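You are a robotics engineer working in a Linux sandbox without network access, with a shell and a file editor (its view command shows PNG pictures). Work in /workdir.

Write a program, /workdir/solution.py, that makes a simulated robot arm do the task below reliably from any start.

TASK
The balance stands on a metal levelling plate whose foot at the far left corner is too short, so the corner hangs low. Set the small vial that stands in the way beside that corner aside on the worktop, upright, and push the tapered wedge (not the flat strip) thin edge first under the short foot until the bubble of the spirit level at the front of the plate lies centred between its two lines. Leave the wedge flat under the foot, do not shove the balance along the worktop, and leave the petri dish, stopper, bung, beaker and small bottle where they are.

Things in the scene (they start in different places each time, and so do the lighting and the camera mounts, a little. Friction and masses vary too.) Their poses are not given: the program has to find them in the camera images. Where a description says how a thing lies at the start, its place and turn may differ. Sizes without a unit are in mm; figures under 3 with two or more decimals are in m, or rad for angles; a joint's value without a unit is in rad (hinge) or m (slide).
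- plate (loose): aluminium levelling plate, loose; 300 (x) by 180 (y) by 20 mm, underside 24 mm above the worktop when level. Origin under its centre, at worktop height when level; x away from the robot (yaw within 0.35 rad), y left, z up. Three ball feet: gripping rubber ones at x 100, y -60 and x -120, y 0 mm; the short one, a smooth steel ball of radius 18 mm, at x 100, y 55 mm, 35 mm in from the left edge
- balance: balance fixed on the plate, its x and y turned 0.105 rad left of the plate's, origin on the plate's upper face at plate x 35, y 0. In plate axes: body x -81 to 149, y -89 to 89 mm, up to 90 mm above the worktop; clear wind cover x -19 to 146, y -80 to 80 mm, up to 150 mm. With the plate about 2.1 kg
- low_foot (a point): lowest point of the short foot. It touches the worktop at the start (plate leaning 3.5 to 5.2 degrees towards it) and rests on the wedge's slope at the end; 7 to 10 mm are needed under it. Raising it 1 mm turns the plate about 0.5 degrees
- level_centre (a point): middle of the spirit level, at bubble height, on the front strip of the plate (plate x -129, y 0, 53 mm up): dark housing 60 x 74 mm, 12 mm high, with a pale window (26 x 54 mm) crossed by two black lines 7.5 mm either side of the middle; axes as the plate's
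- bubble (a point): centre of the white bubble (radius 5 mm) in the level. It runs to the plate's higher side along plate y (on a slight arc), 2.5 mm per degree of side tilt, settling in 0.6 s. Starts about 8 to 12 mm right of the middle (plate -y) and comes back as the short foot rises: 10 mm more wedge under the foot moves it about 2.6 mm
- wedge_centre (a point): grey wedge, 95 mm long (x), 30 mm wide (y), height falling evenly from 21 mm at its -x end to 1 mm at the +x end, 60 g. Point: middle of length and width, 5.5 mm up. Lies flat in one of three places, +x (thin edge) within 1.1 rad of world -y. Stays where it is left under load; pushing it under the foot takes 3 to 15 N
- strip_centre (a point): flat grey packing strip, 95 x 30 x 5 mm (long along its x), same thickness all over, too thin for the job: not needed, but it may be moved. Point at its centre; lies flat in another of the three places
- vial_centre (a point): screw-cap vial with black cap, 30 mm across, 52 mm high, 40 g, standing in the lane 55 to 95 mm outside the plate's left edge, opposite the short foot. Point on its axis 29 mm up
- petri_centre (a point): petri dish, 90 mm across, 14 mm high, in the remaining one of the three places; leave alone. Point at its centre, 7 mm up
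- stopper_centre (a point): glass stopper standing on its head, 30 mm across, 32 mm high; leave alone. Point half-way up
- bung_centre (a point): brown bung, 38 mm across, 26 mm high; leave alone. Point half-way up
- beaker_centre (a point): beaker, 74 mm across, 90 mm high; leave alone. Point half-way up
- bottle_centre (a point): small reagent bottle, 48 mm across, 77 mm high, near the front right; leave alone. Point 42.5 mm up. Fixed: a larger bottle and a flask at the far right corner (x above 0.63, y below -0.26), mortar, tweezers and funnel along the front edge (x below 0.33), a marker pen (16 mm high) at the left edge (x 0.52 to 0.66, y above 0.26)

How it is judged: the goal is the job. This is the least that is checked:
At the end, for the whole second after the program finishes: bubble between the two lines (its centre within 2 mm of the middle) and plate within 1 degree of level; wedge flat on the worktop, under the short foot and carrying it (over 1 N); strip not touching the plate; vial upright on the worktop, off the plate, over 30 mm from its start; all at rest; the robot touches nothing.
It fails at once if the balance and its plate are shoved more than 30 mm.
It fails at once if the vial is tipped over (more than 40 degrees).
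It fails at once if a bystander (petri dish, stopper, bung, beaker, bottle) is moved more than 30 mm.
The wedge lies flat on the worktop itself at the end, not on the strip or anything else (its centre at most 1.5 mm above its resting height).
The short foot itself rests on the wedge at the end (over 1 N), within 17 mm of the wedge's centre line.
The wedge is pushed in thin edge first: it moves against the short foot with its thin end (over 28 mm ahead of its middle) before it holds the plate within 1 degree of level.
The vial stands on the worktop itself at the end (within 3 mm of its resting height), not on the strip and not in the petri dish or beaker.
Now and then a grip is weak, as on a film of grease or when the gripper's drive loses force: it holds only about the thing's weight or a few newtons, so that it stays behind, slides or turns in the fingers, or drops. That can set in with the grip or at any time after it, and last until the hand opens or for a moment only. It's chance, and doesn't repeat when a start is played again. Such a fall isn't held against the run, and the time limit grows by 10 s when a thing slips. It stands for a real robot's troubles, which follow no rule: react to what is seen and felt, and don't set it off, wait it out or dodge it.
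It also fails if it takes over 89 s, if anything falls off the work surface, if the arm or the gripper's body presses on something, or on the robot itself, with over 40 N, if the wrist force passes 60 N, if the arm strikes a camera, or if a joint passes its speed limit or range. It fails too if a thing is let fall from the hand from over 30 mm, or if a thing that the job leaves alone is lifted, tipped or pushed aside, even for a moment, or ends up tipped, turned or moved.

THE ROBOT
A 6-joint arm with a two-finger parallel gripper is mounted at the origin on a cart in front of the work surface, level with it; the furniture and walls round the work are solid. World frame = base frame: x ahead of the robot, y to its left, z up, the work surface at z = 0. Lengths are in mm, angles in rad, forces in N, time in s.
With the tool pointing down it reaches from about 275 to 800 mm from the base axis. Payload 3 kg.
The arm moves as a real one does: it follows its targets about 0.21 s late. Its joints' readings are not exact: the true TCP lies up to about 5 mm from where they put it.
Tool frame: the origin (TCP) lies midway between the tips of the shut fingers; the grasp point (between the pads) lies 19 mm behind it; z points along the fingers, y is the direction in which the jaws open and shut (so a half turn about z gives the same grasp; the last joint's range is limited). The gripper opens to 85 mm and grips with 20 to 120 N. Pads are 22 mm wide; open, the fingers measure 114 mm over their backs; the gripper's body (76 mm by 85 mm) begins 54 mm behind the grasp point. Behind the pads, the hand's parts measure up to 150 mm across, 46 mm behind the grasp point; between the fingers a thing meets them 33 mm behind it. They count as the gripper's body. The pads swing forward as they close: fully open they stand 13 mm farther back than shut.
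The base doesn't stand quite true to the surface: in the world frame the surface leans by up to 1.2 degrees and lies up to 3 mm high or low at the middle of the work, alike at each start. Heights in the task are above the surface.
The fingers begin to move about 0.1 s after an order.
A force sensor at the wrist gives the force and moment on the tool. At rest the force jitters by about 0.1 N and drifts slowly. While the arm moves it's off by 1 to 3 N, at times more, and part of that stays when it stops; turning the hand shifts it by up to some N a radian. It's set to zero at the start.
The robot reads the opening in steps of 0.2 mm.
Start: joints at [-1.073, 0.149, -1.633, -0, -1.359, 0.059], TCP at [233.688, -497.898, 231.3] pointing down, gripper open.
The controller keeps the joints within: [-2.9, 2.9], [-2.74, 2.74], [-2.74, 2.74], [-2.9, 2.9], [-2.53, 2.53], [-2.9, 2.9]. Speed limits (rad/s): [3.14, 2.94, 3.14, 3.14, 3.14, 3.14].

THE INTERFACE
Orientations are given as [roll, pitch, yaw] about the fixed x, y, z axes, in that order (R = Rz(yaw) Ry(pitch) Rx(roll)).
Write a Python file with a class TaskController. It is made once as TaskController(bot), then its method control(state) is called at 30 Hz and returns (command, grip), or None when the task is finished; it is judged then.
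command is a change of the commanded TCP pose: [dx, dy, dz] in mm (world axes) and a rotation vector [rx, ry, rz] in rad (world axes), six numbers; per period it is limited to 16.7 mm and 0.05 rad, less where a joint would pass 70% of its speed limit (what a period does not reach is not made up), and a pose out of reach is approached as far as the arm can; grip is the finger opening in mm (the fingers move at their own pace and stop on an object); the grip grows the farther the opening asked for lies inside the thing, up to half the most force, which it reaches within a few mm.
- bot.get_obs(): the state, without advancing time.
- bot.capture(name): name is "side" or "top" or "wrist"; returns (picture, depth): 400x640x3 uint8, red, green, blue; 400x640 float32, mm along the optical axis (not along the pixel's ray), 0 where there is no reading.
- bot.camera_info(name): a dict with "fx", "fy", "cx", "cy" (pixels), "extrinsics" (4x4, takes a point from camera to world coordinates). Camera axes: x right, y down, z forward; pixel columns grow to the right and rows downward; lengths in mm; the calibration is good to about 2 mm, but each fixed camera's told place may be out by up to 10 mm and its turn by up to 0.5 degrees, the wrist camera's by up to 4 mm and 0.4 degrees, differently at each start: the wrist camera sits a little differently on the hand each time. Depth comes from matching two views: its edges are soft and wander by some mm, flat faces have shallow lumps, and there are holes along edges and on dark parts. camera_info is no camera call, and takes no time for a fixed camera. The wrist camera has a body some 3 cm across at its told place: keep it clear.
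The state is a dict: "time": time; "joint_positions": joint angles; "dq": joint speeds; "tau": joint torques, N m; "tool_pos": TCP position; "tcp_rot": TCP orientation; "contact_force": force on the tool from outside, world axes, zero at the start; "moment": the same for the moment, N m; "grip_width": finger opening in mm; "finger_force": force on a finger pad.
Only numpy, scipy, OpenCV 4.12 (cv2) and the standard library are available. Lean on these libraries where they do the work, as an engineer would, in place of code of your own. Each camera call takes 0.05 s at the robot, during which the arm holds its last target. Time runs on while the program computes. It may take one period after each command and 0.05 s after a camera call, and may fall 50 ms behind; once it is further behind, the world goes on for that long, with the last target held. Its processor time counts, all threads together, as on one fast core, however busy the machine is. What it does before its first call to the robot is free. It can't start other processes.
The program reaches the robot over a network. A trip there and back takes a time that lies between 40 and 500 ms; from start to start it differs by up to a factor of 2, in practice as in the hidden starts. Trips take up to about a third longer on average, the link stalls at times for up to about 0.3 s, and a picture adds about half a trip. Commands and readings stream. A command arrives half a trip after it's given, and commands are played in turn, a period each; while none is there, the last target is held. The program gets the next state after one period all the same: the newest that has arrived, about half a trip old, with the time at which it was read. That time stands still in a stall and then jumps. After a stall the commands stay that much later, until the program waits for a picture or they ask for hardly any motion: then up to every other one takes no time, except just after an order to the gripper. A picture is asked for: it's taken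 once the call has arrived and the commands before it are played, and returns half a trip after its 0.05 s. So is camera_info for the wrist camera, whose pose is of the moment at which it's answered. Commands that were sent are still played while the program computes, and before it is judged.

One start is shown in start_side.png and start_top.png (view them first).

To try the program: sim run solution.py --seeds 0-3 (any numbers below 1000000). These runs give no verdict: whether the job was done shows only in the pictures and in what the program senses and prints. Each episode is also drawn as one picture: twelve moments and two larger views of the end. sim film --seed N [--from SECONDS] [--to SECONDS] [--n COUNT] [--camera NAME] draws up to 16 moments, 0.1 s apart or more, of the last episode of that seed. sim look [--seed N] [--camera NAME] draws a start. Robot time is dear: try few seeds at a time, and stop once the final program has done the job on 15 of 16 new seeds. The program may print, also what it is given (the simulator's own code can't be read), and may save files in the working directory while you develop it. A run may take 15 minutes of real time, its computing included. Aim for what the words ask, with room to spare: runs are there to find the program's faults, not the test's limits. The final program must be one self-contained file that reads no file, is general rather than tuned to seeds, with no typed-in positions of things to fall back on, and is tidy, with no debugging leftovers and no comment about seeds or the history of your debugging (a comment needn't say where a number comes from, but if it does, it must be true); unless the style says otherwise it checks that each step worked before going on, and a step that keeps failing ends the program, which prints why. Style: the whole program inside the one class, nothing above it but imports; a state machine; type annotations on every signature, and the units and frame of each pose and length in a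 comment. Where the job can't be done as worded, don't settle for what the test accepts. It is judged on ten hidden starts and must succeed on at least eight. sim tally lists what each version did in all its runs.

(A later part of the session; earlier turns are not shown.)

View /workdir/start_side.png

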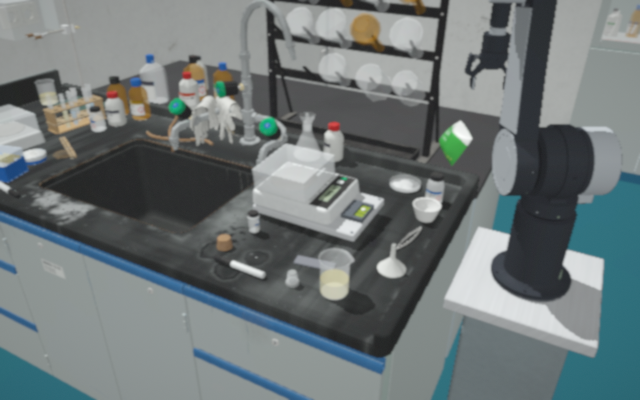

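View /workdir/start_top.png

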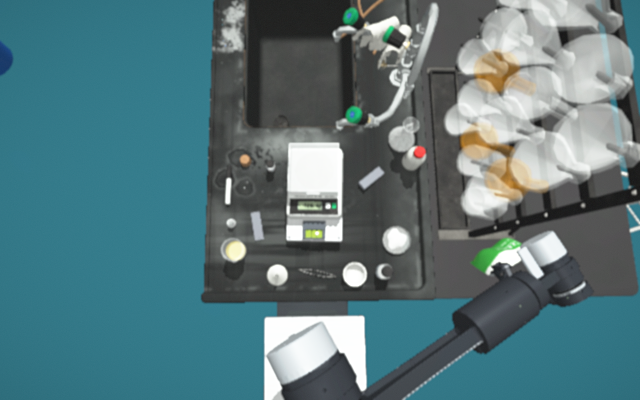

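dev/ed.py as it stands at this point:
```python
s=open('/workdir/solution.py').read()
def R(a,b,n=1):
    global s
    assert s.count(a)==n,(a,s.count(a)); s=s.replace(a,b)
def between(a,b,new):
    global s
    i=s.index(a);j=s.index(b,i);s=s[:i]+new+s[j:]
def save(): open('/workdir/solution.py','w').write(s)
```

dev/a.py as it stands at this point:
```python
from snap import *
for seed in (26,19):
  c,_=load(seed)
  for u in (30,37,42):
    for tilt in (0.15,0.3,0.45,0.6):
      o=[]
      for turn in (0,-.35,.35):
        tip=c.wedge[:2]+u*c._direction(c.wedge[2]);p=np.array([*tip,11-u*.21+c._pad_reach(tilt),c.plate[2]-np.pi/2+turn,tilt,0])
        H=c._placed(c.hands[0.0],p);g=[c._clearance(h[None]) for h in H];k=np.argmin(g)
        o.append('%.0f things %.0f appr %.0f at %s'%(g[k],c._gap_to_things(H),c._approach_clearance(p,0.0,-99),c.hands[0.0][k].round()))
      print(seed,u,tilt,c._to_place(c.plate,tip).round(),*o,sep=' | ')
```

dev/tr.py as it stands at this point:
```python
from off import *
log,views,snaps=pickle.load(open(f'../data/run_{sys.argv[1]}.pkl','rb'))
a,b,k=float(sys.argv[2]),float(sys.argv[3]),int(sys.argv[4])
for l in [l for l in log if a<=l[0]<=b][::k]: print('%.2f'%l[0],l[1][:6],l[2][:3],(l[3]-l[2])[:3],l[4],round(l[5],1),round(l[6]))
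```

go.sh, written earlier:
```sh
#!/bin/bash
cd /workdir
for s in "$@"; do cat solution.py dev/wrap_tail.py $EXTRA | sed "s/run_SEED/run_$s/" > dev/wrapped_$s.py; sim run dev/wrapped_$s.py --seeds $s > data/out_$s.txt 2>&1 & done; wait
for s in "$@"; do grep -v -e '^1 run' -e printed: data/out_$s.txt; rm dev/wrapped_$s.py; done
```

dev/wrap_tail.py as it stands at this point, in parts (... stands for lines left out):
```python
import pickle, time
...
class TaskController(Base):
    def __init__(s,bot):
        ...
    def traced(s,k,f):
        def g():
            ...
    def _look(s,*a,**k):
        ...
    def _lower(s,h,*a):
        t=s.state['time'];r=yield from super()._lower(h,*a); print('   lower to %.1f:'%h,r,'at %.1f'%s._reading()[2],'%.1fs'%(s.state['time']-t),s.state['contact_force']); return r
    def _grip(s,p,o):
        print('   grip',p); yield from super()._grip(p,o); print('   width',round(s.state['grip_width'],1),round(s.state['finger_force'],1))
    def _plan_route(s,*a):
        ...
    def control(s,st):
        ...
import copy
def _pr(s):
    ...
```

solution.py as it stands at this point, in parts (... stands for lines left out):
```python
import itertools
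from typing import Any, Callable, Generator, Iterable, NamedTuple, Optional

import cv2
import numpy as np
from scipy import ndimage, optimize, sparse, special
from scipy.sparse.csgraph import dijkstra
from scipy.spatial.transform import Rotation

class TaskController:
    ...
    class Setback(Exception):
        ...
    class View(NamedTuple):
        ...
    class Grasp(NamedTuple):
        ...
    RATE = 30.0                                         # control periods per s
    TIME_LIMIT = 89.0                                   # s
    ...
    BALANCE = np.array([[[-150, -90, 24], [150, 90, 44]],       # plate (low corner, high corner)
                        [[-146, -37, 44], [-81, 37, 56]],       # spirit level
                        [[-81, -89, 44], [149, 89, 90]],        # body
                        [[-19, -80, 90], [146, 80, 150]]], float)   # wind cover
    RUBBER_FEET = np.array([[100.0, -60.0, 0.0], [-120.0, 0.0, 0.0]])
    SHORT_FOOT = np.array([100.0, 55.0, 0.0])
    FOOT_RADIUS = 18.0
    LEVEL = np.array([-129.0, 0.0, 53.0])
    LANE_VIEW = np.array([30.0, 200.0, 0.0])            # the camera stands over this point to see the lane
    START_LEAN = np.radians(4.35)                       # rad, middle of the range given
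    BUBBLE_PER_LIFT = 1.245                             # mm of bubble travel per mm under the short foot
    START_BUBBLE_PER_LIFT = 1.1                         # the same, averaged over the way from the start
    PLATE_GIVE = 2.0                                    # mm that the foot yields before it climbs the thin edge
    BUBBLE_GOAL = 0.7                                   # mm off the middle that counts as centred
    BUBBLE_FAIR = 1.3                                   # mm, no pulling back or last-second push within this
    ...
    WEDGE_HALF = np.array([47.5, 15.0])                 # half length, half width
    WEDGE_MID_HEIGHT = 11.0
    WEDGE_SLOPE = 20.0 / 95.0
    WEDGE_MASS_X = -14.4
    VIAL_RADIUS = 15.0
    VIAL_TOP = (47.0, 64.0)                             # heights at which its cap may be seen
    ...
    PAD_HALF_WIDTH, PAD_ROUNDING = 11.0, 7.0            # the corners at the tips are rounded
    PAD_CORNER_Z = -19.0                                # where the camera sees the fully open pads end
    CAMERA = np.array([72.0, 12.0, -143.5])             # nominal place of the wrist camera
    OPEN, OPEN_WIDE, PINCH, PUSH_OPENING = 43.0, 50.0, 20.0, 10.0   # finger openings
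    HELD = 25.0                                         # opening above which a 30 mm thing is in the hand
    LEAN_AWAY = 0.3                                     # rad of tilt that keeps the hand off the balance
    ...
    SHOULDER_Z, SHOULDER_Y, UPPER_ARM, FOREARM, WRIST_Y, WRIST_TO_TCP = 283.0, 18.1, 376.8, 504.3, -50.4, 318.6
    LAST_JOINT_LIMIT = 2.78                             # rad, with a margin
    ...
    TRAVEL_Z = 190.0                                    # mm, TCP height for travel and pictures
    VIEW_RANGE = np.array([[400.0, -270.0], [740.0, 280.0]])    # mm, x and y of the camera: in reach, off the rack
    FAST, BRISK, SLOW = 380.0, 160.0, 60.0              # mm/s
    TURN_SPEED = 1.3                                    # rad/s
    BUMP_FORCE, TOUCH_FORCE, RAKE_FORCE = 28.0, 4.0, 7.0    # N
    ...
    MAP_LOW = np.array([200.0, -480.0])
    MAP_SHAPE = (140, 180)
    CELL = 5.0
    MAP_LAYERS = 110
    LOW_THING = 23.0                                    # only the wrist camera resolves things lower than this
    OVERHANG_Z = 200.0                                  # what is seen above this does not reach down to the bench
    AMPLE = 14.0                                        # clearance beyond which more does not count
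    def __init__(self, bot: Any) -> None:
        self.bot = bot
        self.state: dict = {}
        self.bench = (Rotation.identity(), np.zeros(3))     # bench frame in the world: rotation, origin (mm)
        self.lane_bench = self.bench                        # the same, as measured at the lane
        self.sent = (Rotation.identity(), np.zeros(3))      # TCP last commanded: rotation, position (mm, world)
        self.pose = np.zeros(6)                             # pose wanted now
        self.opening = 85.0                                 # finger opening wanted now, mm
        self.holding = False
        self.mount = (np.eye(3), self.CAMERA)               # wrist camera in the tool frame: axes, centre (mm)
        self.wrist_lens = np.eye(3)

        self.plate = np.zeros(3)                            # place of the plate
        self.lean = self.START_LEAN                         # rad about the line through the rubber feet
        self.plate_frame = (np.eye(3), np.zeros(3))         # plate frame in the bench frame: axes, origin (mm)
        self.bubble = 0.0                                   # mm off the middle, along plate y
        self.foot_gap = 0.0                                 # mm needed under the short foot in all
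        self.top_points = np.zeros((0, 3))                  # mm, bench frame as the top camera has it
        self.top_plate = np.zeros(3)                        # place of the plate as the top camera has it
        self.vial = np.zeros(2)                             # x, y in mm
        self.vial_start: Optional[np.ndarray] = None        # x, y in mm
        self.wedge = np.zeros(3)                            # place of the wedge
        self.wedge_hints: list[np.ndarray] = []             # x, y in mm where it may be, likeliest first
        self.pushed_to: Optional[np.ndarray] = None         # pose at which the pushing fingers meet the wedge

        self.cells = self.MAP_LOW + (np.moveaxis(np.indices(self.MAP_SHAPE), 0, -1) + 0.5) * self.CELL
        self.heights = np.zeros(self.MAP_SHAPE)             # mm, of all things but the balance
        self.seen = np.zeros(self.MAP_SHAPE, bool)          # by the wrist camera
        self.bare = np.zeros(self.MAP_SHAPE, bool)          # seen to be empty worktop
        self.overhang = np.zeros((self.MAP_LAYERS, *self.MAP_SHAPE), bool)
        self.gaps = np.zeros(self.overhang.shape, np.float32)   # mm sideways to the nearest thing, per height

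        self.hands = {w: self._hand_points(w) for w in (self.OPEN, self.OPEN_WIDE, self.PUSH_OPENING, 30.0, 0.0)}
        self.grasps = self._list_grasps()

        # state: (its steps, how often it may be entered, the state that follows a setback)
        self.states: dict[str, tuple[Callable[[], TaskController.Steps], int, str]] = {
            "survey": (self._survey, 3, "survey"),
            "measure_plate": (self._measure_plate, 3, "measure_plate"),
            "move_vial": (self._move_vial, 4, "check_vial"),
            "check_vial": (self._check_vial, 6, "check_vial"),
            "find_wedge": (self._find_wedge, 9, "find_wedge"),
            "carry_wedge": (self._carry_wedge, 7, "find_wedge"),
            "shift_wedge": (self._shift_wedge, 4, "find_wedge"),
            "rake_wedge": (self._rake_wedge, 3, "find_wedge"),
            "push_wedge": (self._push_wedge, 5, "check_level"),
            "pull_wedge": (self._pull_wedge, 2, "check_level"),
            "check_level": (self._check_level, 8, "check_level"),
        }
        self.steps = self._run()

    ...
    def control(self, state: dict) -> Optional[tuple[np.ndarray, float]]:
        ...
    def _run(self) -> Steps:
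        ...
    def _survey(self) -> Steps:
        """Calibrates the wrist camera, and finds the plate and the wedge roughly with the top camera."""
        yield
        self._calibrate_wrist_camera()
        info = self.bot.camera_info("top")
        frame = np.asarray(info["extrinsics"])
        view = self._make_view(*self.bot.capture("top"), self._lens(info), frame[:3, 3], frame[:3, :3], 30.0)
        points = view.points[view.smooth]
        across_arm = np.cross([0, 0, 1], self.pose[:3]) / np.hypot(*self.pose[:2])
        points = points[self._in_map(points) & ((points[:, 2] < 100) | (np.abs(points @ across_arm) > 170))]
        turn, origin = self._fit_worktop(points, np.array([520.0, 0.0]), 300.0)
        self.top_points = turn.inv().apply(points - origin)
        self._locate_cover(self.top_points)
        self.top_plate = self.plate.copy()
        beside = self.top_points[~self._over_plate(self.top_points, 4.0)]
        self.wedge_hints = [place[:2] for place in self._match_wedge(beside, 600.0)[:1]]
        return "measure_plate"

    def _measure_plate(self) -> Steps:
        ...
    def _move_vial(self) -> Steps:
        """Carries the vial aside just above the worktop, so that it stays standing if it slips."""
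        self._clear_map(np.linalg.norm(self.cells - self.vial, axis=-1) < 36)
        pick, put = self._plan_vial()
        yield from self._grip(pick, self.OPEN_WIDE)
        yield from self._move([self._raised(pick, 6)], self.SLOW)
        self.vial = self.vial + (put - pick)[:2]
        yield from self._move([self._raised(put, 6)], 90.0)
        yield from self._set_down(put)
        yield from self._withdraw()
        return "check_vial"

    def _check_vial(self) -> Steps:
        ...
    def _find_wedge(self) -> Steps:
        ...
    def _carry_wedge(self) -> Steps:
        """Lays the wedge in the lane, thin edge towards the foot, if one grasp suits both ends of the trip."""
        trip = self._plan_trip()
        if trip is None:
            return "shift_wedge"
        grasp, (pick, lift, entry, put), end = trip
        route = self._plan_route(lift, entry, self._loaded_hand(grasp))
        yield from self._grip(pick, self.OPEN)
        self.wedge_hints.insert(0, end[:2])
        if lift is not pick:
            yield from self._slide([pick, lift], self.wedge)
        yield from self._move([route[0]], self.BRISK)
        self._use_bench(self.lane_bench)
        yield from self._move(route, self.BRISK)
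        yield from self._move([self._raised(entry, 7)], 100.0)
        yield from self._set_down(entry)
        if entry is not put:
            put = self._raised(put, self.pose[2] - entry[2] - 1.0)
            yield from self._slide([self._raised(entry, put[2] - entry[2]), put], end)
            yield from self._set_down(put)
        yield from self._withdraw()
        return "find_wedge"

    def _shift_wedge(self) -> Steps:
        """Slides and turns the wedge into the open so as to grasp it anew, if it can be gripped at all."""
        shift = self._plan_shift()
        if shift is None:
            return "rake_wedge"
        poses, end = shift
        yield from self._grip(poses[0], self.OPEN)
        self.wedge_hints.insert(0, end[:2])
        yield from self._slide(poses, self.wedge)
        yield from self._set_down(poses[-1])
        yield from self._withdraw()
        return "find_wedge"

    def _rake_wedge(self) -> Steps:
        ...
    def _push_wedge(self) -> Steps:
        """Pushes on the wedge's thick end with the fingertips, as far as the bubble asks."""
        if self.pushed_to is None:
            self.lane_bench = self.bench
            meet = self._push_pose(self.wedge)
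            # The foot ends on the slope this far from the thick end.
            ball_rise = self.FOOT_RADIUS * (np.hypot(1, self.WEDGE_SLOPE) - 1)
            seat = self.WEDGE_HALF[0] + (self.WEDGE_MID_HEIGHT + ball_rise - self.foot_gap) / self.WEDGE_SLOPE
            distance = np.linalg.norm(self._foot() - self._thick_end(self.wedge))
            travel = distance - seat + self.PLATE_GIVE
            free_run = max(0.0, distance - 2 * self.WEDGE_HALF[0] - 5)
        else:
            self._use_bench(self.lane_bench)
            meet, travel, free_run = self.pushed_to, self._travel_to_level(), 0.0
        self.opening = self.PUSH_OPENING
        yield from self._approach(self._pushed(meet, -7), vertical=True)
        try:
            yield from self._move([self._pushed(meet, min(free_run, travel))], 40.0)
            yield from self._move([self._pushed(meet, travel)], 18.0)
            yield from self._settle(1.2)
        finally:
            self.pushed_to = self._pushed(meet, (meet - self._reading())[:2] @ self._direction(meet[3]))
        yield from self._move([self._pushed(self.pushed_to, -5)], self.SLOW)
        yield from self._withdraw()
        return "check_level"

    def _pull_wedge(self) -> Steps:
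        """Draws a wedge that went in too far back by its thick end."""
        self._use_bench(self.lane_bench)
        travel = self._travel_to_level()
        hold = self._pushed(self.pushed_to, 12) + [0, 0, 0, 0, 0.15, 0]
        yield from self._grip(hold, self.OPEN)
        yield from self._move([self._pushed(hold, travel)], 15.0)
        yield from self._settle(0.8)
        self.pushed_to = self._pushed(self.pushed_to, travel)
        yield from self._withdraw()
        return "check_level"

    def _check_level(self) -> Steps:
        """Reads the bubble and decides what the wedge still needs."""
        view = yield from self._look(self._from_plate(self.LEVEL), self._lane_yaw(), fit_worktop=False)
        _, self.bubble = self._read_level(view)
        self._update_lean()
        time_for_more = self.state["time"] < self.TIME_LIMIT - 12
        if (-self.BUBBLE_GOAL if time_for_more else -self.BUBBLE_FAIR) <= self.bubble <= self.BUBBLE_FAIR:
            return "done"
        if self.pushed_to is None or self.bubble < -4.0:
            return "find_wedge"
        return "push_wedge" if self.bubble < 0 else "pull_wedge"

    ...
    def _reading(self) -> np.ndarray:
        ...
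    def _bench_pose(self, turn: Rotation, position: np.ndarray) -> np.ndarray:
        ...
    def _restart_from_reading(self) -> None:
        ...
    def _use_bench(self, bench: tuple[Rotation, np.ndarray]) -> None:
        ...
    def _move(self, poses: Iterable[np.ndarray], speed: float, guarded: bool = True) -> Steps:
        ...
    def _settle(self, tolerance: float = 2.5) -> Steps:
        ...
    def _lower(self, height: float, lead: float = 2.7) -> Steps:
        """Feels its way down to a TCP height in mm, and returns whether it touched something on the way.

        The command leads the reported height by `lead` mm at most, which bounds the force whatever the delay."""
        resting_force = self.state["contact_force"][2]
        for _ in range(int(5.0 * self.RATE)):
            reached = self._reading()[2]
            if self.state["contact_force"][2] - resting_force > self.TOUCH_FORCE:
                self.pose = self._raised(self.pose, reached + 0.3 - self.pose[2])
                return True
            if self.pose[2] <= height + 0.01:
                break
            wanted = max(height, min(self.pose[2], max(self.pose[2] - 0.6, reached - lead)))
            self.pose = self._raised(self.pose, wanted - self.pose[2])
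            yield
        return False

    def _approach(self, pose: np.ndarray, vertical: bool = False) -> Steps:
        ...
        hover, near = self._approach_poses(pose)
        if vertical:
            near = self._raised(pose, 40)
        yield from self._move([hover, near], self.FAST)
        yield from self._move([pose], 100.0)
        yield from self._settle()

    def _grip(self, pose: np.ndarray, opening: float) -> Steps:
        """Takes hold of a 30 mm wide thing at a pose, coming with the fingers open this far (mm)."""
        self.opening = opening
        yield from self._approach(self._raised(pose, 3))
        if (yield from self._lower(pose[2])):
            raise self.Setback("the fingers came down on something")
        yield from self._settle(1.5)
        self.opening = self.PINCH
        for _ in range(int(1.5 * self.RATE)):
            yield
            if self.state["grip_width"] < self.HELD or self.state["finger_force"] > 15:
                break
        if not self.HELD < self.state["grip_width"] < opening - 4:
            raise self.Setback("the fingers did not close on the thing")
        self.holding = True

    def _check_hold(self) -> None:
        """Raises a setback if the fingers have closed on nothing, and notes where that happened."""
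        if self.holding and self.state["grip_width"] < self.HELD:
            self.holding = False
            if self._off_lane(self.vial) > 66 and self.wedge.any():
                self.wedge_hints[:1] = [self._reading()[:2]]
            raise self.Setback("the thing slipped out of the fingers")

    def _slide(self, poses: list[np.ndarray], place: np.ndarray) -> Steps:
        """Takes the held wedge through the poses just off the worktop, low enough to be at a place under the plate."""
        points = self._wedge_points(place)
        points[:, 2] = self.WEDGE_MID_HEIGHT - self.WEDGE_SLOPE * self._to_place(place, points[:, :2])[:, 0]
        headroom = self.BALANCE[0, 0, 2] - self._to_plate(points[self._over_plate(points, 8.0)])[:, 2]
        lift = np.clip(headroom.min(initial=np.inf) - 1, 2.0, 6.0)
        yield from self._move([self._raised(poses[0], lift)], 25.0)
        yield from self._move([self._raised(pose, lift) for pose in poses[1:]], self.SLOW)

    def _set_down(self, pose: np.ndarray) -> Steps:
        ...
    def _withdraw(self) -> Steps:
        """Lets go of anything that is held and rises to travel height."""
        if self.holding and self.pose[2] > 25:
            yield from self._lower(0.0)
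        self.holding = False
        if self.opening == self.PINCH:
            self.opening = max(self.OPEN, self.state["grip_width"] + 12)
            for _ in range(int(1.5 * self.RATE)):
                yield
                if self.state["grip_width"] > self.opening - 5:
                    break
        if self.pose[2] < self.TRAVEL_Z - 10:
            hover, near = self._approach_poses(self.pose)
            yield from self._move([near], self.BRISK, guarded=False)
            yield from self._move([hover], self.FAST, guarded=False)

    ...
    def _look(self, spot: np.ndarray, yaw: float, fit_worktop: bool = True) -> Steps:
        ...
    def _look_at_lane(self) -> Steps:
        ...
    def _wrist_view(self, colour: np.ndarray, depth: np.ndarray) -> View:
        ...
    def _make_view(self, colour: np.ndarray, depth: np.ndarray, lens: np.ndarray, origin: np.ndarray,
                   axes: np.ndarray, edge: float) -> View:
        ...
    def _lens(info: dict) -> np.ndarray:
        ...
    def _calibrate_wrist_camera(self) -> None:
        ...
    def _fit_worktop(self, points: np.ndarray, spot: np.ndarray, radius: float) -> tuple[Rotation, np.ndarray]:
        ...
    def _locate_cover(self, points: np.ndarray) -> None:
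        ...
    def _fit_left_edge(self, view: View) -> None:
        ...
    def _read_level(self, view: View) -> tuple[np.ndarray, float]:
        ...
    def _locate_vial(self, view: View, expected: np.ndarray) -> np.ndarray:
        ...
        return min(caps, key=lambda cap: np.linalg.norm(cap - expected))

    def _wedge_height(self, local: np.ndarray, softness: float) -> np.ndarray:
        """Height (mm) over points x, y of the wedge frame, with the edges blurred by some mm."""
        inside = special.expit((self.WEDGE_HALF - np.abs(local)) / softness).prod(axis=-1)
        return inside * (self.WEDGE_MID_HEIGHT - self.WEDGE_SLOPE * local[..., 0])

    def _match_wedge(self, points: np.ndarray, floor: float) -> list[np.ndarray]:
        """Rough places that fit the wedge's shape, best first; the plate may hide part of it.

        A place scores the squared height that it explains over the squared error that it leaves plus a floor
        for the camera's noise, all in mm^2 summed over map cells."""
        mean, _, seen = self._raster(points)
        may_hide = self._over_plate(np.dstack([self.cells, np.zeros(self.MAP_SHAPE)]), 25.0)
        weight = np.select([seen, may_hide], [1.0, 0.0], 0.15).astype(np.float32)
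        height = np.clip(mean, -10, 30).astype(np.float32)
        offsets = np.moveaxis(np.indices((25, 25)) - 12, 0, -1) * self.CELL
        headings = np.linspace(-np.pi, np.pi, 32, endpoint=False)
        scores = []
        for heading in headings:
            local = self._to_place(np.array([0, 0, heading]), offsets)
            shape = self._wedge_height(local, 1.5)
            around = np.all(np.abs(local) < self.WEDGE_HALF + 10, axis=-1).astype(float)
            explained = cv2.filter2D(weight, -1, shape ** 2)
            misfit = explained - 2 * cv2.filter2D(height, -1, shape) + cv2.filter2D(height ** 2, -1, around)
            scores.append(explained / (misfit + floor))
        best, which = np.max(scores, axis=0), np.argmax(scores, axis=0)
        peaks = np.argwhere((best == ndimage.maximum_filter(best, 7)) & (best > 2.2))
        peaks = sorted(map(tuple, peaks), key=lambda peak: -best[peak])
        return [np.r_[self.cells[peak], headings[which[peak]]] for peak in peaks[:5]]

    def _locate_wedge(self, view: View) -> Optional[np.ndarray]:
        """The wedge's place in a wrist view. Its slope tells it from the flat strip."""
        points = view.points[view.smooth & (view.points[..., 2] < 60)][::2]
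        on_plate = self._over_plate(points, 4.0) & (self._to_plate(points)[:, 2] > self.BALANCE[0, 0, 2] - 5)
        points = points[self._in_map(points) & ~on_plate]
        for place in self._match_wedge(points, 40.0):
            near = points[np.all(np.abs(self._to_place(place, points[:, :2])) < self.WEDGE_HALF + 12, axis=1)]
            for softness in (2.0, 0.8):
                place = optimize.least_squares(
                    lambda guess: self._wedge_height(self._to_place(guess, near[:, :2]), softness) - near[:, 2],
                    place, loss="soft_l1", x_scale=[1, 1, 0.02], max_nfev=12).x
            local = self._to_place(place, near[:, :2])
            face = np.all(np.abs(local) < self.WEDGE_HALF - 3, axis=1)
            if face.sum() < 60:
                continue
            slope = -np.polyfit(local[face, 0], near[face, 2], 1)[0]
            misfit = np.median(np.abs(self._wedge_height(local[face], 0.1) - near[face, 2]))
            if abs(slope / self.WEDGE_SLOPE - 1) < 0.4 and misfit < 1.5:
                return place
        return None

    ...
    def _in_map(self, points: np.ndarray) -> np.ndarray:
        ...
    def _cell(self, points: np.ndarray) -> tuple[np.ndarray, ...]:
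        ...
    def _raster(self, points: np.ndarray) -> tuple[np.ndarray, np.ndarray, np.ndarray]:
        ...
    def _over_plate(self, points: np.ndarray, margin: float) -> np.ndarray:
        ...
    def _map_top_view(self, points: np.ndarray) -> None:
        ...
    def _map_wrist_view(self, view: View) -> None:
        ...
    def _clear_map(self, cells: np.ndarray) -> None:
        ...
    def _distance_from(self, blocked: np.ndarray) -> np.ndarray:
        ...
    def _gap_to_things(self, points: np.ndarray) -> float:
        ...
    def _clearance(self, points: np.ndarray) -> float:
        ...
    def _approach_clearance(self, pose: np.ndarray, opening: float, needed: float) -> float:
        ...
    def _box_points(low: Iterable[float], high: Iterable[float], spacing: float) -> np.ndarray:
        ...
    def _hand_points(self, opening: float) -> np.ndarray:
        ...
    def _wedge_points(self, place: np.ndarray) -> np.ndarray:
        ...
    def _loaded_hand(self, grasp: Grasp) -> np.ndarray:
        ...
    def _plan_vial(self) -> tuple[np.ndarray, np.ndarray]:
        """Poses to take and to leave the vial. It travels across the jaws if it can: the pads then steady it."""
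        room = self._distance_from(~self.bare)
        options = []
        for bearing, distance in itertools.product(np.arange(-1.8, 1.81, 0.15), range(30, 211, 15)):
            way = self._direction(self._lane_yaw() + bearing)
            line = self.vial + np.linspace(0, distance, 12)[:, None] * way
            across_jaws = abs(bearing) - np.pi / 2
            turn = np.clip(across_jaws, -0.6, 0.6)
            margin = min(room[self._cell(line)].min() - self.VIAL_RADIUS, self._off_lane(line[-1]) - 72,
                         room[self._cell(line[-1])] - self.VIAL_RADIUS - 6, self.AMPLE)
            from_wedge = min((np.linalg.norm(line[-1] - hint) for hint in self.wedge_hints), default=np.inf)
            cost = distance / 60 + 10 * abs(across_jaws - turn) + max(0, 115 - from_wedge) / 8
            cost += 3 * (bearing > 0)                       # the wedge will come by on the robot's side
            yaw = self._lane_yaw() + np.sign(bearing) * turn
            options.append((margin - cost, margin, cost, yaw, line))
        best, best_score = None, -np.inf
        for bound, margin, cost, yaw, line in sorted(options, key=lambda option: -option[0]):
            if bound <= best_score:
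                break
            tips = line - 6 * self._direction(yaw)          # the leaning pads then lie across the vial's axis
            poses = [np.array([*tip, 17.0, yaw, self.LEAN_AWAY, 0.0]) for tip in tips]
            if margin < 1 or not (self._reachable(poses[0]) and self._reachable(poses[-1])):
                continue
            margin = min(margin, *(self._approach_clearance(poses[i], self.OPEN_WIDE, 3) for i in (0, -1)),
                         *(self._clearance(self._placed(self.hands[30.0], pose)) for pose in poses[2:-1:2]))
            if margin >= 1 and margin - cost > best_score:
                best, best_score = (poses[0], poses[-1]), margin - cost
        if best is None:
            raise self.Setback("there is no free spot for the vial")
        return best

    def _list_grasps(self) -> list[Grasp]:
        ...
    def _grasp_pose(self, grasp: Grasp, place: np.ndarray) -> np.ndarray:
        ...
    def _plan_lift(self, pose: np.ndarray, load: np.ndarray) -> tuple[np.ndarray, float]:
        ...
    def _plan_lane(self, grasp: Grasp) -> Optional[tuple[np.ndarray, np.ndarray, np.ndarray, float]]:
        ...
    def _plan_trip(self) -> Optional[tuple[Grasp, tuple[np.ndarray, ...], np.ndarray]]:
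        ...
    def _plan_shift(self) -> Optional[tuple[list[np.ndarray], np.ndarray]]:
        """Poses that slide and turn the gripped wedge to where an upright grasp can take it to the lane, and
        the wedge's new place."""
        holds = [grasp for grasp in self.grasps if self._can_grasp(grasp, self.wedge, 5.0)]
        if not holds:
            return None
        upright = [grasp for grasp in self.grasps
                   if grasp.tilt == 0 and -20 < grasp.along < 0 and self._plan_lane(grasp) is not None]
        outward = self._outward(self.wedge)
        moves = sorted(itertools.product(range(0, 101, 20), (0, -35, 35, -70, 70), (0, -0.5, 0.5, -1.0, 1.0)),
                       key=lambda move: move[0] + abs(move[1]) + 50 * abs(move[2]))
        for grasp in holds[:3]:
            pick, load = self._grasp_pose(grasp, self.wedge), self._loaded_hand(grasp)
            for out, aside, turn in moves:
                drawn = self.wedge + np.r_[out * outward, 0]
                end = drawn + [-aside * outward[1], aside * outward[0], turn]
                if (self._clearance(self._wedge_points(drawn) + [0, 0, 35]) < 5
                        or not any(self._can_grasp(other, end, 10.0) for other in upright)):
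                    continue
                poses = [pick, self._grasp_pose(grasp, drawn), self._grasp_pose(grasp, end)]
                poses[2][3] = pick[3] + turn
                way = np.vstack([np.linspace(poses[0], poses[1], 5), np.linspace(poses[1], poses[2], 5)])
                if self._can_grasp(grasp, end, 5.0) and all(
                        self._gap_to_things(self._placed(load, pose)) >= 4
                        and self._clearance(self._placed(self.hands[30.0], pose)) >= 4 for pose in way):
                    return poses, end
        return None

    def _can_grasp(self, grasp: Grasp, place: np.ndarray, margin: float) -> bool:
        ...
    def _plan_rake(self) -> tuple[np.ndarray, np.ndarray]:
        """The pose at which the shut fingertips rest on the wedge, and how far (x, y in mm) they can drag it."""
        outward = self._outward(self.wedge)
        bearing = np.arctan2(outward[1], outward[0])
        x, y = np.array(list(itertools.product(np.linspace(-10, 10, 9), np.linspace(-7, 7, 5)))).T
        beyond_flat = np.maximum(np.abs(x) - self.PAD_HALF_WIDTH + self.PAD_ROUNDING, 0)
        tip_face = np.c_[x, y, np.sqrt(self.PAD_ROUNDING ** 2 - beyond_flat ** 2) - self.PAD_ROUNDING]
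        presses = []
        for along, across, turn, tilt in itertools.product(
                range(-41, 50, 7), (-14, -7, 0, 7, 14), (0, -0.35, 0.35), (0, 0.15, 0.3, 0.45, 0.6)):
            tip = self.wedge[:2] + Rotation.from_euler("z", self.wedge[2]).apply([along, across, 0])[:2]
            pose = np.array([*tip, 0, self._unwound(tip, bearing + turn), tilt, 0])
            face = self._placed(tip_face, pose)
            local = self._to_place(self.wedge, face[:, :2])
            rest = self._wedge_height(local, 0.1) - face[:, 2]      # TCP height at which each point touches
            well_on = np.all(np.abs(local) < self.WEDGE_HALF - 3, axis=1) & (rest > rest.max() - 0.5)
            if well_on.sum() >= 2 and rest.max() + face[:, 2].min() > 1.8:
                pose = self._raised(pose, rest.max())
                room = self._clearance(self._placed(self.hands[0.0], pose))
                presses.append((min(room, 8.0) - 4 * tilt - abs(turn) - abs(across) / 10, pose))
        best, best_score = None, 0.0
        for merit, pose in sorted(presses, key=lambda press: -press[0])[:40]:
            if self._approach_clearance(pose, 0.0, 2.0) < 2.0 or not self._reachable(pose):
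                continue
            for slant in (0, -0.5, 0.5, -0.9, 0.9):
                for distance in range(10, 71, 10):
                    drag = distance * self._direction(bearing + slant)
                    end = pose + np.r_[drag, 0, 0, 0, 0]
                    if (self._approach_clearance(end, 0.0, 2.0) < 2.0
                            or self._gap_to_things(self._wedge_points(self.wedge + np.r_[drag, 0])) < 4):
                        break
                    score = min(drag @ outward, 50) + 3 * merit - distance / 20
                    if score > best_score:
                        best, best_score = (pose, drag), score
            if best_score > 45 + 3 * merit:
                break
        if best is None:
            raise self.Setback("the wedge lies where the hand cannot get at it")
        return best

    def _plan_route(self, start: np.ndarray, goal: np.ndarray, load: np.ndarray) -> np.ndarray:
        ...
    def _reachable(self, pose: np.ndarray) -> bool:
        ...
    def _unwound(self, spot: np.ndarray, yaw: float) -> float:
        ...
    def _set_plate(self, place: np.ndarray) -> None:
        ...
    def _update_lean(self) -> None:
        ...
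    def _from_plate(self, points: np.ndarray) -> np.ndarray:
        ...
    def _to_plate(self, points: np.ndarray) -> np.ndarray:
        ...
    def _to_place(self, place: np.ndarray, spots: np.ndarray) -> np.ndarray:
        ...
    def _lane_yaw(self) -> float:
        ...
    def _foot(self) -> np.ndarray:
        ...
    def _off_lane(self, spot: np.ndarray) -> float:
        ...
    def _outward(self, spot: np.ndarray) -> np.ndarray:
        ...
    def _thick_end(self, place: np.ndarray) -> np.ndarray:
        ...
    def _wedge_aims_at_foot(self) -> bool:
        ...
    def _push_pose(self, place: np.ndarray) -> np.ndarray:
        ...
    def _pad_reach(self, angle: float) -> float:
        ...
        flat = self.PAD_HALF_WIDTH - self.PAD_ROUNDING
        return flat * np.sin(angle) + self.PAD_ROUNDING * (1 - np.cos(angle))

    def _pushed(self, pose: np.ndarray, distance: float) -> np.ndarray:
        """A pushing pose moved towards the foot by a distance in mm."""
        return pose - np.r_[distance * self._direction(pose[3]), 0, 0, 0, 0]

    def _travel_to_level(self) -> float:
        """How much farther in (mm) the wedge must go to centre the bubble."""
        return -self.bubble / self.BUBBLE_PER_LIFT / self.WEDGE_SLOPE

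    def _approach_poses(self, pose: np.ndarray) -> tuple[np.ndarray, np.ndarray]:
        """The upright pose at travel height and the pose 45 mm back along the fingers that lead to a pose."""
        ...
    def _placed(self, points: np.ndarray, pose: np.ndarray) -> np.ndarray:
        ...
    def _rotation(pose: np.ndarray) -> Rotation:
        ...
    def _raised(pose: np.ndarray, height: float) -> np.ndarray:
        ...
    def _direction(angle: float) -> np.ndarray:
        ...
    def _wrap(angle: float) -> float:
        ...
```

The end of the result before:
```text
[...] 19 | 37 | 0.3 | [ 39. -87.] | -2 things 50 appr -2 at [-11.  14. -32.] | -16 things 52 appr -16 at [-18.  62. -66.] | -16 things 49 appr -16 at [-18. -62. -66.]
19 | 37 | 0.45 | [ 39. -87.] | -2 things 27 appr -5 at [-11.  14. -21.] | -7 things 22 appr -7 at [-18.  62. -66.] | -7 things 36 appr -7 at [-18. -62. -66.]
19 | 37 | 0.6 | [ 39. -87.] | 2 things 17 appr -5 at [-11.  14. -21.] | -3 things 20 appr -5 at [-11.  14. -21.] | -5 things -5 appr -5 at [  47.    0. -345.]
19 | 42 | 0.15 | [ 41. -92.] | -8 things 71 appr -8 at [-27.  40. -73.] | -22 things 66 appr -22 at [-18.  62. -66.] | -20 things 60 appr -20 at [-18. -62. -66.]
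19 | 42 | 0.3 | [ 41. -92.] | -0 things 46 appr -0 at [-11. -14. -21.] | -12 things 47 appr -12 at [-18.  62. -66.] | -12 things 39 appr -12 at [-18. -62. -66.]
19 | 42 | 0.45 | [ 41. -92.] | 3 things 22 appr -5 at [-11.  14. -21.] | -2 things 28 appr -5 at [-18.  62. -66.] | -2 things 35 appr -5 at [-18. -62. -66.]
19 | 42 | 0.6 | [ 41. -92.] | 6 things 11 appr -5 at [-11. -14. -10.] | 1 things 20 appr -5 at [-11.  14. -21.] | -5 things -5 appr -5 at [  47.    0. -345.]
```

```bash
cd /workdir/dev; cp ../solution.py sol_v2.py; python3 - <<'E'
from ed import *
R("""        return hover, pose - np.r_[45 * fingers, 0, 0, 0]""","""        back = min(22 + 1.4 * pose[2], 46)                  # mm, enough to clear what the fingers straddle
        return hover, pose - np.r_[back * fingers, 0, 0, 0]""")
R("the pose 45 mm back along the fingers","the pose a little way back along the fingers")
R("(0, -0.35, 0.35), (0, 0.15, 0.3, 0.45, 0.6)):","(0, -0.2, 0.2), (0, 0.15, 0.25, 0.35, 0.45)):")
R("range(-41, 50, 7), (-14, -7, 0, 7, 14)","range(-40, 50, 6), (-14, -7, 0, 7, 14)")
R("range(10, 71, 10)","range(8, 65, 8)")
save()
E
export OMP_NUM_THREADS=1 OPENBLAS_NUM_THREADS=1; python3 a.py | head -12; python3 snap.py 26 19 10 15 17
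```

```text
26 | 30 | 0.15 | [ 20. -90.] | -8 things 46 appr -8 at [-27.  40. -73.] | -20 things 68 appr -20 at [-18.  62. -66.] | -18 things 33 appr -18 at [-18. -62. -66.]
26 | 30 | 0.3 | [ 20. -90.] | -2 things 33 appr -2 at [-11.  -7. -21.] | -12 things 49 appr -12 at [-18.  62. -66.] | -12 things 9 appr -12 at [-18. -62. -66.]
26 | 30 | 0.45 | [ 20. -90.] | 2 things 20 appr -5 at [-11.  14. -21.] | -3 things 33 appr -5 at [-11.  14. -21.] | -5 things -5 appr -5 at [  92.   -8. -180.]
26 | 30 | 0.6 | [ 20. -90.] | -5 things -5 appr -5 at [  43.   18. -345.] | 0 things 0 appr -5 at [  33.  -33. -370.] | -5 things -5 appr -5 at [  56.   -8. -180.]
26 | 37 | 0.15 | [ 22. -97.] | -2 things 39 appr -2 at [-27.  40. -73.] | -15 things 59 appr -15 at [-18.  62. -66.] | -15 things 22 appr -15 at [-18. -62. -66.]
26 | 37 | 0.3 | [ 22. -97.] | 5 things 27 appr 0 at [-11.   0. -21.] | -5 things 44 appr -5 at [-18.  62. -66.] | -5 things 5 appr -5 at [-18. -62. -66.]
26 | 37 | 0.45 | [ 22. -97.] | 9 things 20 appr -5 at [-11.  14. -21.] | 4 things 33 appr -5 at [-11.  14. -21.] | -5 things -5 appr -5 at [  74.   -8. -161.]
26 | 37 | 0.6 | [ 22. -97.] | -5 things -5 appr -5 at [  43.   18. -320.] | 0 things 0 appr -5 at [  33.  -33. -370.] | -5 things -5 appr -5 at [  56.   -8. -180.]
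26 | 42 | 0.15 | [  23. -102.] | 3 things 37 appr 3 at [-27.  40. -73.] | -10 things 52 appr -10 at [-18.  62. -66.] | -10 things 17 appr -10 at [-18. -62. -66.]
26 | 42 | 0.3 | [  23. -102.] | 10 things 21 appr 2 at [-11. -14. -21.] | -1 things 43 appr -1 at [-18.  62. -66.] | -5 things -5 appr -5 at [  92.   -8. -124.]
26 | 42 | 0.45 | [  23. -102.] | 12 things 20 appr -5 at [-11. -14. -10.] | 9 things 28 appr -5 at [-15.  34. -42.] | -5 things -5 appr -5 at [  74.   -8. -161.]
26 | 42 | 0.6 | [  23. -102.] | -5 things -5 appr -5 at [  47.    0. -320.] | 0 things 0 appr -5 at [  33.  -33. -345.] | -5 things -5 appr -5 at [  56.   -8. -180.]
26 rake (array([ 569.84, -209.89,    3.2 ,   -1.49,    0.15,    0.  ]), array([-19.33, -43.94])) 2.138379788279977
0.971343658
19 the wedge lies where the hand cannot get at it
0.6425897879999998
10 rake (array([ 568.77, -272.02,    6.  ,   -1.99,    0.  ,    0.  ]), array([ -6.95, -31.24])) 7.349752847409633
1.116830454
15 rake (array([ 480.98, -215.16,   20.9 ,   -1.85,    0.15,    0.  ]), array([-15.44, -53.83])) 16.69081455948867
0.6087798110000002
17 rake (array([ 424.25, -231.08,   13.59,   -1.68,    0.15,    0.  ]), array([-36.4 , -52.64])) 9.219887161326298
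0.5698121409999999
```

```bash
cd /workdir/dev; python3 - <<'E'
from ed import *
R("        self.holding = False\n        self.mount","        self.held: Optional[str] = None                     # name of the thing in the hand\n        self.mount")
R('''    def _grip(self, pose: np.ndarray, opening: float) -> Steps:
        """Takes hold of a 30 mm wide thing''','''    def _grip(self, thing: str, pose: np.ndarray, opening: float) -> Steps:
        """Takes hold of a 30 mm wide thing''')
R("self._grip(pick, self.OPEN_WIDE)",'self._grip("vial", pick, self.OPEN_WIDE)')
R("self._grip(pick, self.OPEN)",'self._grip("wedge", pick, self.OPEN)')
R("self._grip(poses[0], self.OPEN)",'self._grip("wedge", poses[0], self.OPEN)')
R("self._grip(hold, self.OPEN)",'self._grip("wedge", hold, self.OPEN)')
R('raise self.Setback("the fingers did not close on the thing")\n        self.holding = True','raise self.Setback(f"the fingers did not close on the {thing}")\n        self.held = thing')
between("        if self.holding and self.state[\"grip_width\"]","    def _slide",'''        if self.held and self.state["grip_width"] < self.HELD:
            thing, self.held = self.held, None
            if thing == "wedge":
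                self.wedge_hints[0] = self._reading()[:2]
            raise self.Setback(f"the {thing} slipped out of the fingers")

''')
R("        if self.holding and self.pose[2] > 25:","        if self.held and self.pose[2] > 25:")
R("        self.holding = False\n","        self.held = None\n")
R("for _ in range(int(5.0 * self.RATE)):\n            reached","for _ in range(int((3 + self.pose[2] - height) * self.RATE)):\n            reached")
R("import itertools\n","import itertools\nfrom operator import itemgetter\n")
R("peaks = sorted(map(tuple, peaks), key=lambda peak: -best[peak])\n        return [np.r_[self.cells[peak], headings[which[peak]]] for peak in peaks[:5]]",
  "peaks = peaks[np.argsort(-best[tuple(peaks.T)])[:5]]\n        return [np.r_[self.cells[i, j], headings[which[i, j]]] for i, j in peaks]")
R("""                place = optimize.least_squares(
                    lambda guess: self._wedge_height(self._to_place(guess, near[:, :2]), softness) - near[:, 2],
                    place, loss="soft_l1", x_scale=[1, 1, 0.02], max_nfev=12).x
""","""                place = optimize.least_squares(self._wedge_errors, place, args=(near, softness), loss="soft_l1",
                                               x_scale=[1, 1, 0.02], max_nfev=12).x
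""")
R("misfit = np.median(np.abs(self._wedge_height(local[face], 0.1) - near[face, 2]))","misfit = np.median(np.abs(self._wedge_errors(place, near[face], 0.1)))")
R("    def _match_wedge(",'''    def _wedge_errors(self, place: np.ndarray, points: np.ndarray, softness: float) -> np.ndarray:
        """How far (mm) the points lie below the top of a wedge at a place, or below the worktop around it."""
        return self._wedge_height(self._to_place(place, points[:, :2]), softness) - points[:, 2]

    def _match_wedge(''')
R("sorted(options, key=lambda option: -option[0])","sorted(options, key=itemgetter(0), reverse=True)")
R("sorted(presses, key=lambda press: -press[0])[:40]","sorted(presses, key=itemgetter(0), reverse=True)[:40]")
R("""        moves = sorted(itertools.product(range(0, 101, 20), (0, -35, 35, -70, 70), (0, -0.5, 0.5, -1.0, 1.0)),
                       key=lambda move: move[0] + abs(move[1]) + 50 * abs(move[2]))
""","""        moves = np.array(list(itertools.product(range(0, 101, 20), (0, -35, 35, -70, 70), (0, -0.5, 0.5, -1, 1))))
        moves = moves[np.argsort(np.abs(moves) @ [1, 1, 50])][1:]   # mm outwards, mm aside, rad; least first
""")
R("self._fit_worktop(points, np.array([520.0, 0.0]), 300.0)","self._fit_worktop(points, self.VIEW_RANGE.mean(axis=0), 300.0)")
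R("    def _pull_wedge","    def _pull_wedge")
save()
E
sed -i 's/def _grip(s,p,o):/def _grip(s,n,p,o):/; s/super()._grip(p,o)/super()._grip(n,p,o)/' wrap_tail.py
cat > force.py <<'E'
Base2=TaskController
class TaskController(Base2):
    PLATE_GIVE=12.0
    first=True
    def _plan_trip(s):
        if s.first: s.first=False; return None
        return super()._plan_trip()
    def _plan_shift(s):
        real=s._can_grasp
        s._can_grasp=lambda g,p,m: real(g,p,m) and (m<10 or abs(p[2]-s.wedge[2])>0.4)
        r=super()._plan_shift(); del s._can_grasp; print('   shift',r); return r
E
grep -n lambda ../solution.py; EXTRA=dev/force.py ./go.sh 9 & ./go.sh 26; wait
```

```text
678:        return min(caps, key=lambda cap: np.linalg.norm(cap - expected))
seed 26: ran (55.04 s, 3.55 s of it while the program computed)
  peaks (forces smoothed over 0.04 s; joint_speed as a share of its limit): {'wrist_N': 24.22, 'joint_speed': 0.42}
    [0.0] survey
       mount [  74.97   13.17 -142.89] plate [ 544.62 -101.42    0.11] hints [array([717.5, 262.5])]
    [0.0] measure_plate
       plate [ 553.16 -109.94    0.09] [ 8.54 -8.52 -0.02] bubble -9.67 vial [100.39 150.77]
    [5.7] move_vial
       grip [639.44  42.92  17.     1.43   0.3    0.  ]
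       lower to 17.0: False at 19.4 0.4s [-0.56 -0.01 -0.27]
       width 28.4 39.7
       lower to 18.0: False at 20.4 0.8s [-0.52 -0.33 -0.31]
    [13.2] check_vial
       vial [187.51 128.64]
    [14.7] find_wedge
       wedge [ 13.5  -61.11] heading -1.353
    [19.2] carry_wedge
    [19.2] shift_wedge
    [19.2] rake_wedge
       rake (array([ 569.81, -210.12,    3.2 ,   -1.49,    0.15,    0.  ]), array([-19.33, -43.94]))
       lower to 0.0: False at 1.4 1.9s [-0.03 -0.1   1.88]
    24.9 s, rake_wedge: the fingertips did not meet the wedge
    [26.0] find_wedge
       wedge [ 12.31 -59.68] heading -1.375
    [28.5] carry_wedge
    [28.5] shift_wedge
    [28.5] rake_wedge
       rake (array([ 574.36, -206.8 ,    3.4 ,   -1.49,    0.25,    0.  ]), array([ 33.34, -22.1 ]))
       lower to 0.0: True at 2.3 1.7s [-0.46  0.71  4.69]
    [38.7] find_wedge
       wedge [ 15.81 -59.47] heading -1.291
    [41.1] carry_wedge
    [41.1] shift_wedge
    [41.1] rake_wedge
       rake (array([ 574.48, -208.33,    3.04,   -1.49,    0.25,    0.  ]), array([ 26.67, -17.68]))
       lower to 0.0: True at 1.7 1.8s [-0.11  1.16  4.28]
    [50.8] find_wedge
       wedge [ 17.35 -60.04] heading -1.107
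    [53.3] carry_wedge
    [53.3] shift_wedge
    giving up: rake_wedge has not worked in 3 tries
seed 26 drawn, picture: /workdir/pics/film_55_26.png
seed 9: ran (75.67 s, 1.82 s of it while the program computed)
  peaks (forces smoothed over 0.04 s; joint_speed as a share of its limit): {'wrist_N': 19.71, 'joint_speed': 0.4}
    [0.0] survey
       mount [  72.11   10.86 -142.62] plate [570.72 -40.15   0.12] hints [array([ 527.5, -202.5])]
    [0.0] measure_plate
       plate [556.26 -44.77   0.13] [-14.46  -4.62   0.  ] bubble -9.35 vial [108.73 173.08]
    [5.9] move_vial
       grip [641.56 134.73  17.     1.47   0.3    0.  ]
       lower to 17.0: False at 19.4 0.5s [-3.35  1.96 -0.59]
       width 27.9 59.2
       lower to 18.0: False at 20.5 0.8s [-3.11  1.57 -0.82]
    [13.6] check_vial
       vial [195.4  151.68]
    [15.3] find_wedge
       wedge [ -62.83 -156.48] heading -1.301
    [17.6] carry_wedge
    [17.6] shift_wedge
       shift ([array([ 506.43, -190.43,    3.  ,    1.97,    0.  ,    0.  ]), array([ 511.5 , -230.11,    3.  ,    1.97,    0.  ,    0.  ]), array([ 520.8 , -228.73,    3.  ,    1.47,    0.  ,    0.  ])], array([ 518.84, -247.63,   -1.67]))
       grip [ 506.43 -190.43    3.      1.97    0.      0.  ]
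       lower to 3.0: False at 5.4 0.5s [-3.89  1.13 -0.4 ]
       width 28.2 62.0
       lower to 4.0: False at 6.3 0.8s [-3.06  1.63 -0.78]
    [27.0] find_wedge
       wedge [ -61.69 -196.78] heading -1.798
    [29.1] carry_wedge
       route z [31. 31. 36. 56. 57. 34. 30. 36. 24. 24. 24. 17.]
       grip [ 521.92 -228.88    3.      1.47    0.      0.  ]
       lower to 3.0: False at 5.4 0.5s [-3.23  1.73 -0.2 ]
       width 28.2 61.9
       lower to 4.0: False at 6.5 1.0s [-3.51  1.46 -0.87]
    [42.5] find_wedge
       wedge [102.   178.81] heading -1.567
    [43.5] push_wedge
       pushed to [100.63 114.08] Fmax 8.0
    [52.7] check_level
       bubble 1.46
    [54.6] pull_wedge
       grip [643.01  69.22   6.99   1.69   0.45   0.  ]
       lower to 7.0: False at 8.8 0.6s [-3.63  1.7  -0.56]
       width 28.7 29.2
    [62.5] check_level
       bubble 1.42
    [64.5] pull_wedge
       grip [642.37  74.74   6.99   1.69   0.45   0.  ]
       lower to 7.0: False at 9.5 0.4s [-3.51  1.57 -0.93]
       width 26.2 59.0
    [72.2] check_level
       bubble 1.45
    giving up: pull_wedge has not worked in 2 tries
seed 9 drawn, picture: /workdir/pics/film_56_9.png
```

```bash
cd /workdir/dev; python3 tr.py 9 58.6 61.6 3; cd ..; sim film --seed 9 --from 58.5 --to 61.5 --n 6 --camera wrist
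```

```text
58.62 pull_w [642.9   70.22   6.99] [ 0.46 -1.22  0.86] [-6.23  6.65 11.11] 27.4 58
58.71 pull_w [642.72  71.71   6.99] [ 0.62 -2.71  0.86] [-6.14  6.77 11.45] 27.4 58
58.82 pull_w [642.55  73.2    6.99] [ 0.81 -4.2   0.87] [-6.21  6.64 11.29] 27.4 58
58.92 pull_w [642.41  74.41   6.99] [ 0.95 -5.41  0.87] [-5.87  6.64 11.27] 27.4 58
59.02 pull_w [642.37  74.74   6.99] [ 0.99 -5.74  0.86] [-5.68  6.67 11.34] 27.4 58
59.12 pull_w [642.37  74.74   6.99] [ 1.   -5.74  0.86] [-4.99  6.05 10.66] 27.4 58
59.20 pull_w [642.37  74.74   6.99] [ 1.01 -5.75  0.86] [-4.39  5.86 10.4 ] 27.4 58
59.31 pull_w [642.37  74.74   6.99] [ 1.02 -5.76  0.87] [-4.2   5.73 10.33] 27.4 58
59.42 pull_w [642.37  74.74   6.99] [ 1.02 -5.75  0.87] [-3.87  5.55 10.17] 27.4 58
59.52 pull_w [642.37  74.74   6.99] [ 1.02 -5.75  0.87] [-3.95  5.64 10.28] 27.4 58
59.61 pull_w [642.37  74.74   6.99] [ 1.02 -5.75  0.87] [-3.86  5.69 10.16] 27.4 58
59.72 pull_w [642.37  74.74   6.99] [ 1.03 -5.76  0.87] [-3.9   5.59 10.25] 27.4 58
59.82 pull_w [642.37  74.74   6.99] [ 1.02 -5.75  0.87] [-3.82  5.59 10.24] 27.4 58
59.92 pull_w [642.37  74.74   6.99] [ 1.02 -5.76  0.87] [-3.96  5.66 10.37] 27.4 58
60.02 pull_w [642.37  74.74   6.99] [ 1.02 -5.75  0.87] [-3.77  5.75 10.12] 27.4 58
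60.12 pull_w [642.37  74.74   6.99] [ 1.02 -5.76  0.87] [-3.89  5.62 10.18] 27.4 58
60.22 pull_w [642.37  74.74   6.99] [ 1.03 -5.75  0.88] [-3.89  5.66 10.29] 27.4 58
60.30 pull_w [642.37  74.74   6.99] [ 1.02 -5.76  0.87] [-3.85  5.79 10.32] 27.4 58
60.41 pull_w [642.37  74.74   6.99] [ 1.02 -5.75  0.87] [-3.92  5.72 10.26] 27.4 58
60.52 pull_w [642.37  74.74   6.99] [ 1.02 -5.76  0.87] [-3.91  5.52 10.09] 27.4 58
60.58 pull_w [642.37  74.74   6.99] [ 1.03 -5.76  0.87] [-3.89  5.76 10.22] 27.4 58
60.71 pull_w [642.37  74.74   6.99] [ 1.03 -5.75  0.88] [-3.92  5.69 10.24] 27.4 58
60.82 pull_w [642.37  74.74   6.99] [ 1.02 -5.76  0.87] [-3.97  5.73 10.36] 27.4 58
60.92 pull_w [642.37  74.74   6.99] [ 1.02 -5.75  0.87] [-3.83  5.62 10.41] 27.4 58
61.02 pull_w [642.37  74.74   6.99] [ 1.02 -5.76  0.87] [-3.89  5.58 10.32] 27.4 58
61.11 pull_w [642.37  74.74   6.99] [ 1.02 -5.76  0.87] [-3.92  5.66 10.13] 27.4 58
61.22 pull_w [642.37  74.74   6.99] [ 1.02 -5.76  0.87] [-3.87  5.74 10.27] 27.4 58
61.32 pull_w [642.37  74.74   6.99] [ 0.82 -5.9   0.56] [-4.38  0.97 -0.17] 30.9 0
61.41 pull_w [642.21  76.12   9.88] [ 0.55 -7.43 -3.42] [-3.53  2.25 -0.95] 42.5 0
61.52 pull_w [641.56  81.65  21.4 ] [  0.85 -11.89 -15.5 ] [-3.21  1.47 -0.93] 43.0 0
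picture: /workdir/pics/part_1_9.png
```

```bash
cd /workdir/dev; python3 - <<'E'
from ed import *
between("    def _pull_wedge","    def _check_level",'''    def _pull_wedge(self) -> Steps:
        """Draws a wedge that went in too far well back by its thick end, so that it can be pushed anew.

        Friction in the arm's joints swallows a pull of only a few mm."""
        self._use_bench(self.lane_bench)
        hold = self._pushed(self.pushed_to, 14) + [0, 0, -1.5, 0, 0.15, 0]
        yield from self._grip("wedge", hold, self.OPEN)
        try:
            yield from self._move([self._raised(self._pushed(hold, self._travel_to_level() - 12), 1.5)], 25.0)
            yield from self._settle()
        finally:
            self.pushed_to = self._pushed(self.pushed_to, self._advance_from(hold))
        yield from self._withdraw()
        return "check_level"

''')
R("self._pushed(meet, (meet - self._reading())[:2] @ self._direction(meet[3]))","self._pushed(meet, self._advance_from(meet))")
R("    def _travel_to_level",'''    def _advance_from(self, pose: np.ndarray) -> float:
        """How far (mm) the TCP is reported to be from a pushing pose, towards the foot."""
        return float((pose - self._reading())[:2] @ self._direction(pose[3]))

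    def _travel_to_level''')
R("        return min(caps, key=lambda cap: np.linalg.norm(cap - expected))","        return caps[np.argmin(np.linalg.norm(caps - expected, axis=1))]")
R("self.bubble < -4.0","self.bubble < -5.0")
R("presses.append((min(room, 8.0) - 4 * tilt - abs(turn) - abs(across) / 10, pose))","presses.append((min(room, 8.0) + min(pose[2], 6.0) / 2 - 4 * tilt - abs(turn) - abs(across) / 10, pose))")
R("rest.max() + face[:, 2].min() > 1.8","rest.max() + face[:, 2].min() > 2.2")
save()
E
cat > force.py <<'E'
Base2=TaskController
class TaskController(Base2):
    PLATE_GIVE=12.0
E
EXTRA=dev/force.py ./go.sh 6
```

```text
seed 6: ran (48.73 s, 1.15 s of it while the program computed)
  peaks (forces smoothed over 0.04 s; joint_speed as a share of its limit): {'wrist_N': 22.73, 'joint_speed': 0.36}
    [0.0] survey
       mount [  72.22   11.17 -141.38] plate [567.19 -93.23  -0.08] hints [array([472.5, 117.5])]
    [0.0] measure_plate
       plate [561.43 -91.65  -0.09] [-5.76  1.58 -0.01] bubble -10.09 vial [103.35 155.66]
    [5.5] move_vial
       grip [677.91  47.74  17.     1.41   0.3    0.  ]
       lower to 17.0: False at 19.4 0.4s [-3.51 -4.41  0.69]
       width 27.7 58.8
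       lower to 18.0: False at 20.4 1.3s [-3.44 -4.36  0.74]
    [13.4] check_vial
       vial [ 16.49 162.49]
    [14.6] find_wedge
       wedge [-111.85  201.58] heading -0.814
    [16.0] carry_wedge
       route z [17. 17. 17. 17. 17.]
       grip [457.24 134.49   3.     2.23   0.     0.  ]
       lower to 3.0: False at 5.3 0.4s [-1.85 -5.11 -0.03]
       width 28.9 39.2
       lower to 4.0: False at 6.4 0.9s [-3.14 -4.1  -0.68]
    [25.3] find_wedge
       wedge [ 99.74 183.64] heading -1.572
    [26.3] push_wedge
       pushed to [ 99.94 110.81] Fmax 8.3
    [35.6] check_level
       bubble 2.41
    [37.5] pull_wedge
       grip [670.    -4.61   5.49   1.48   0.45   0.  ]
       lower to 5.5: False at 7.9 0.4s [-3.35 -4.51  1.1 ]
       width 28.7 33.4
    [45.4] check_level
       bubble -0.67
    done at 47.3 s: the bubble is -0.67 mm off the middle
seed 6 drawn, picture: /workdir/pics/film_57_6.png
```

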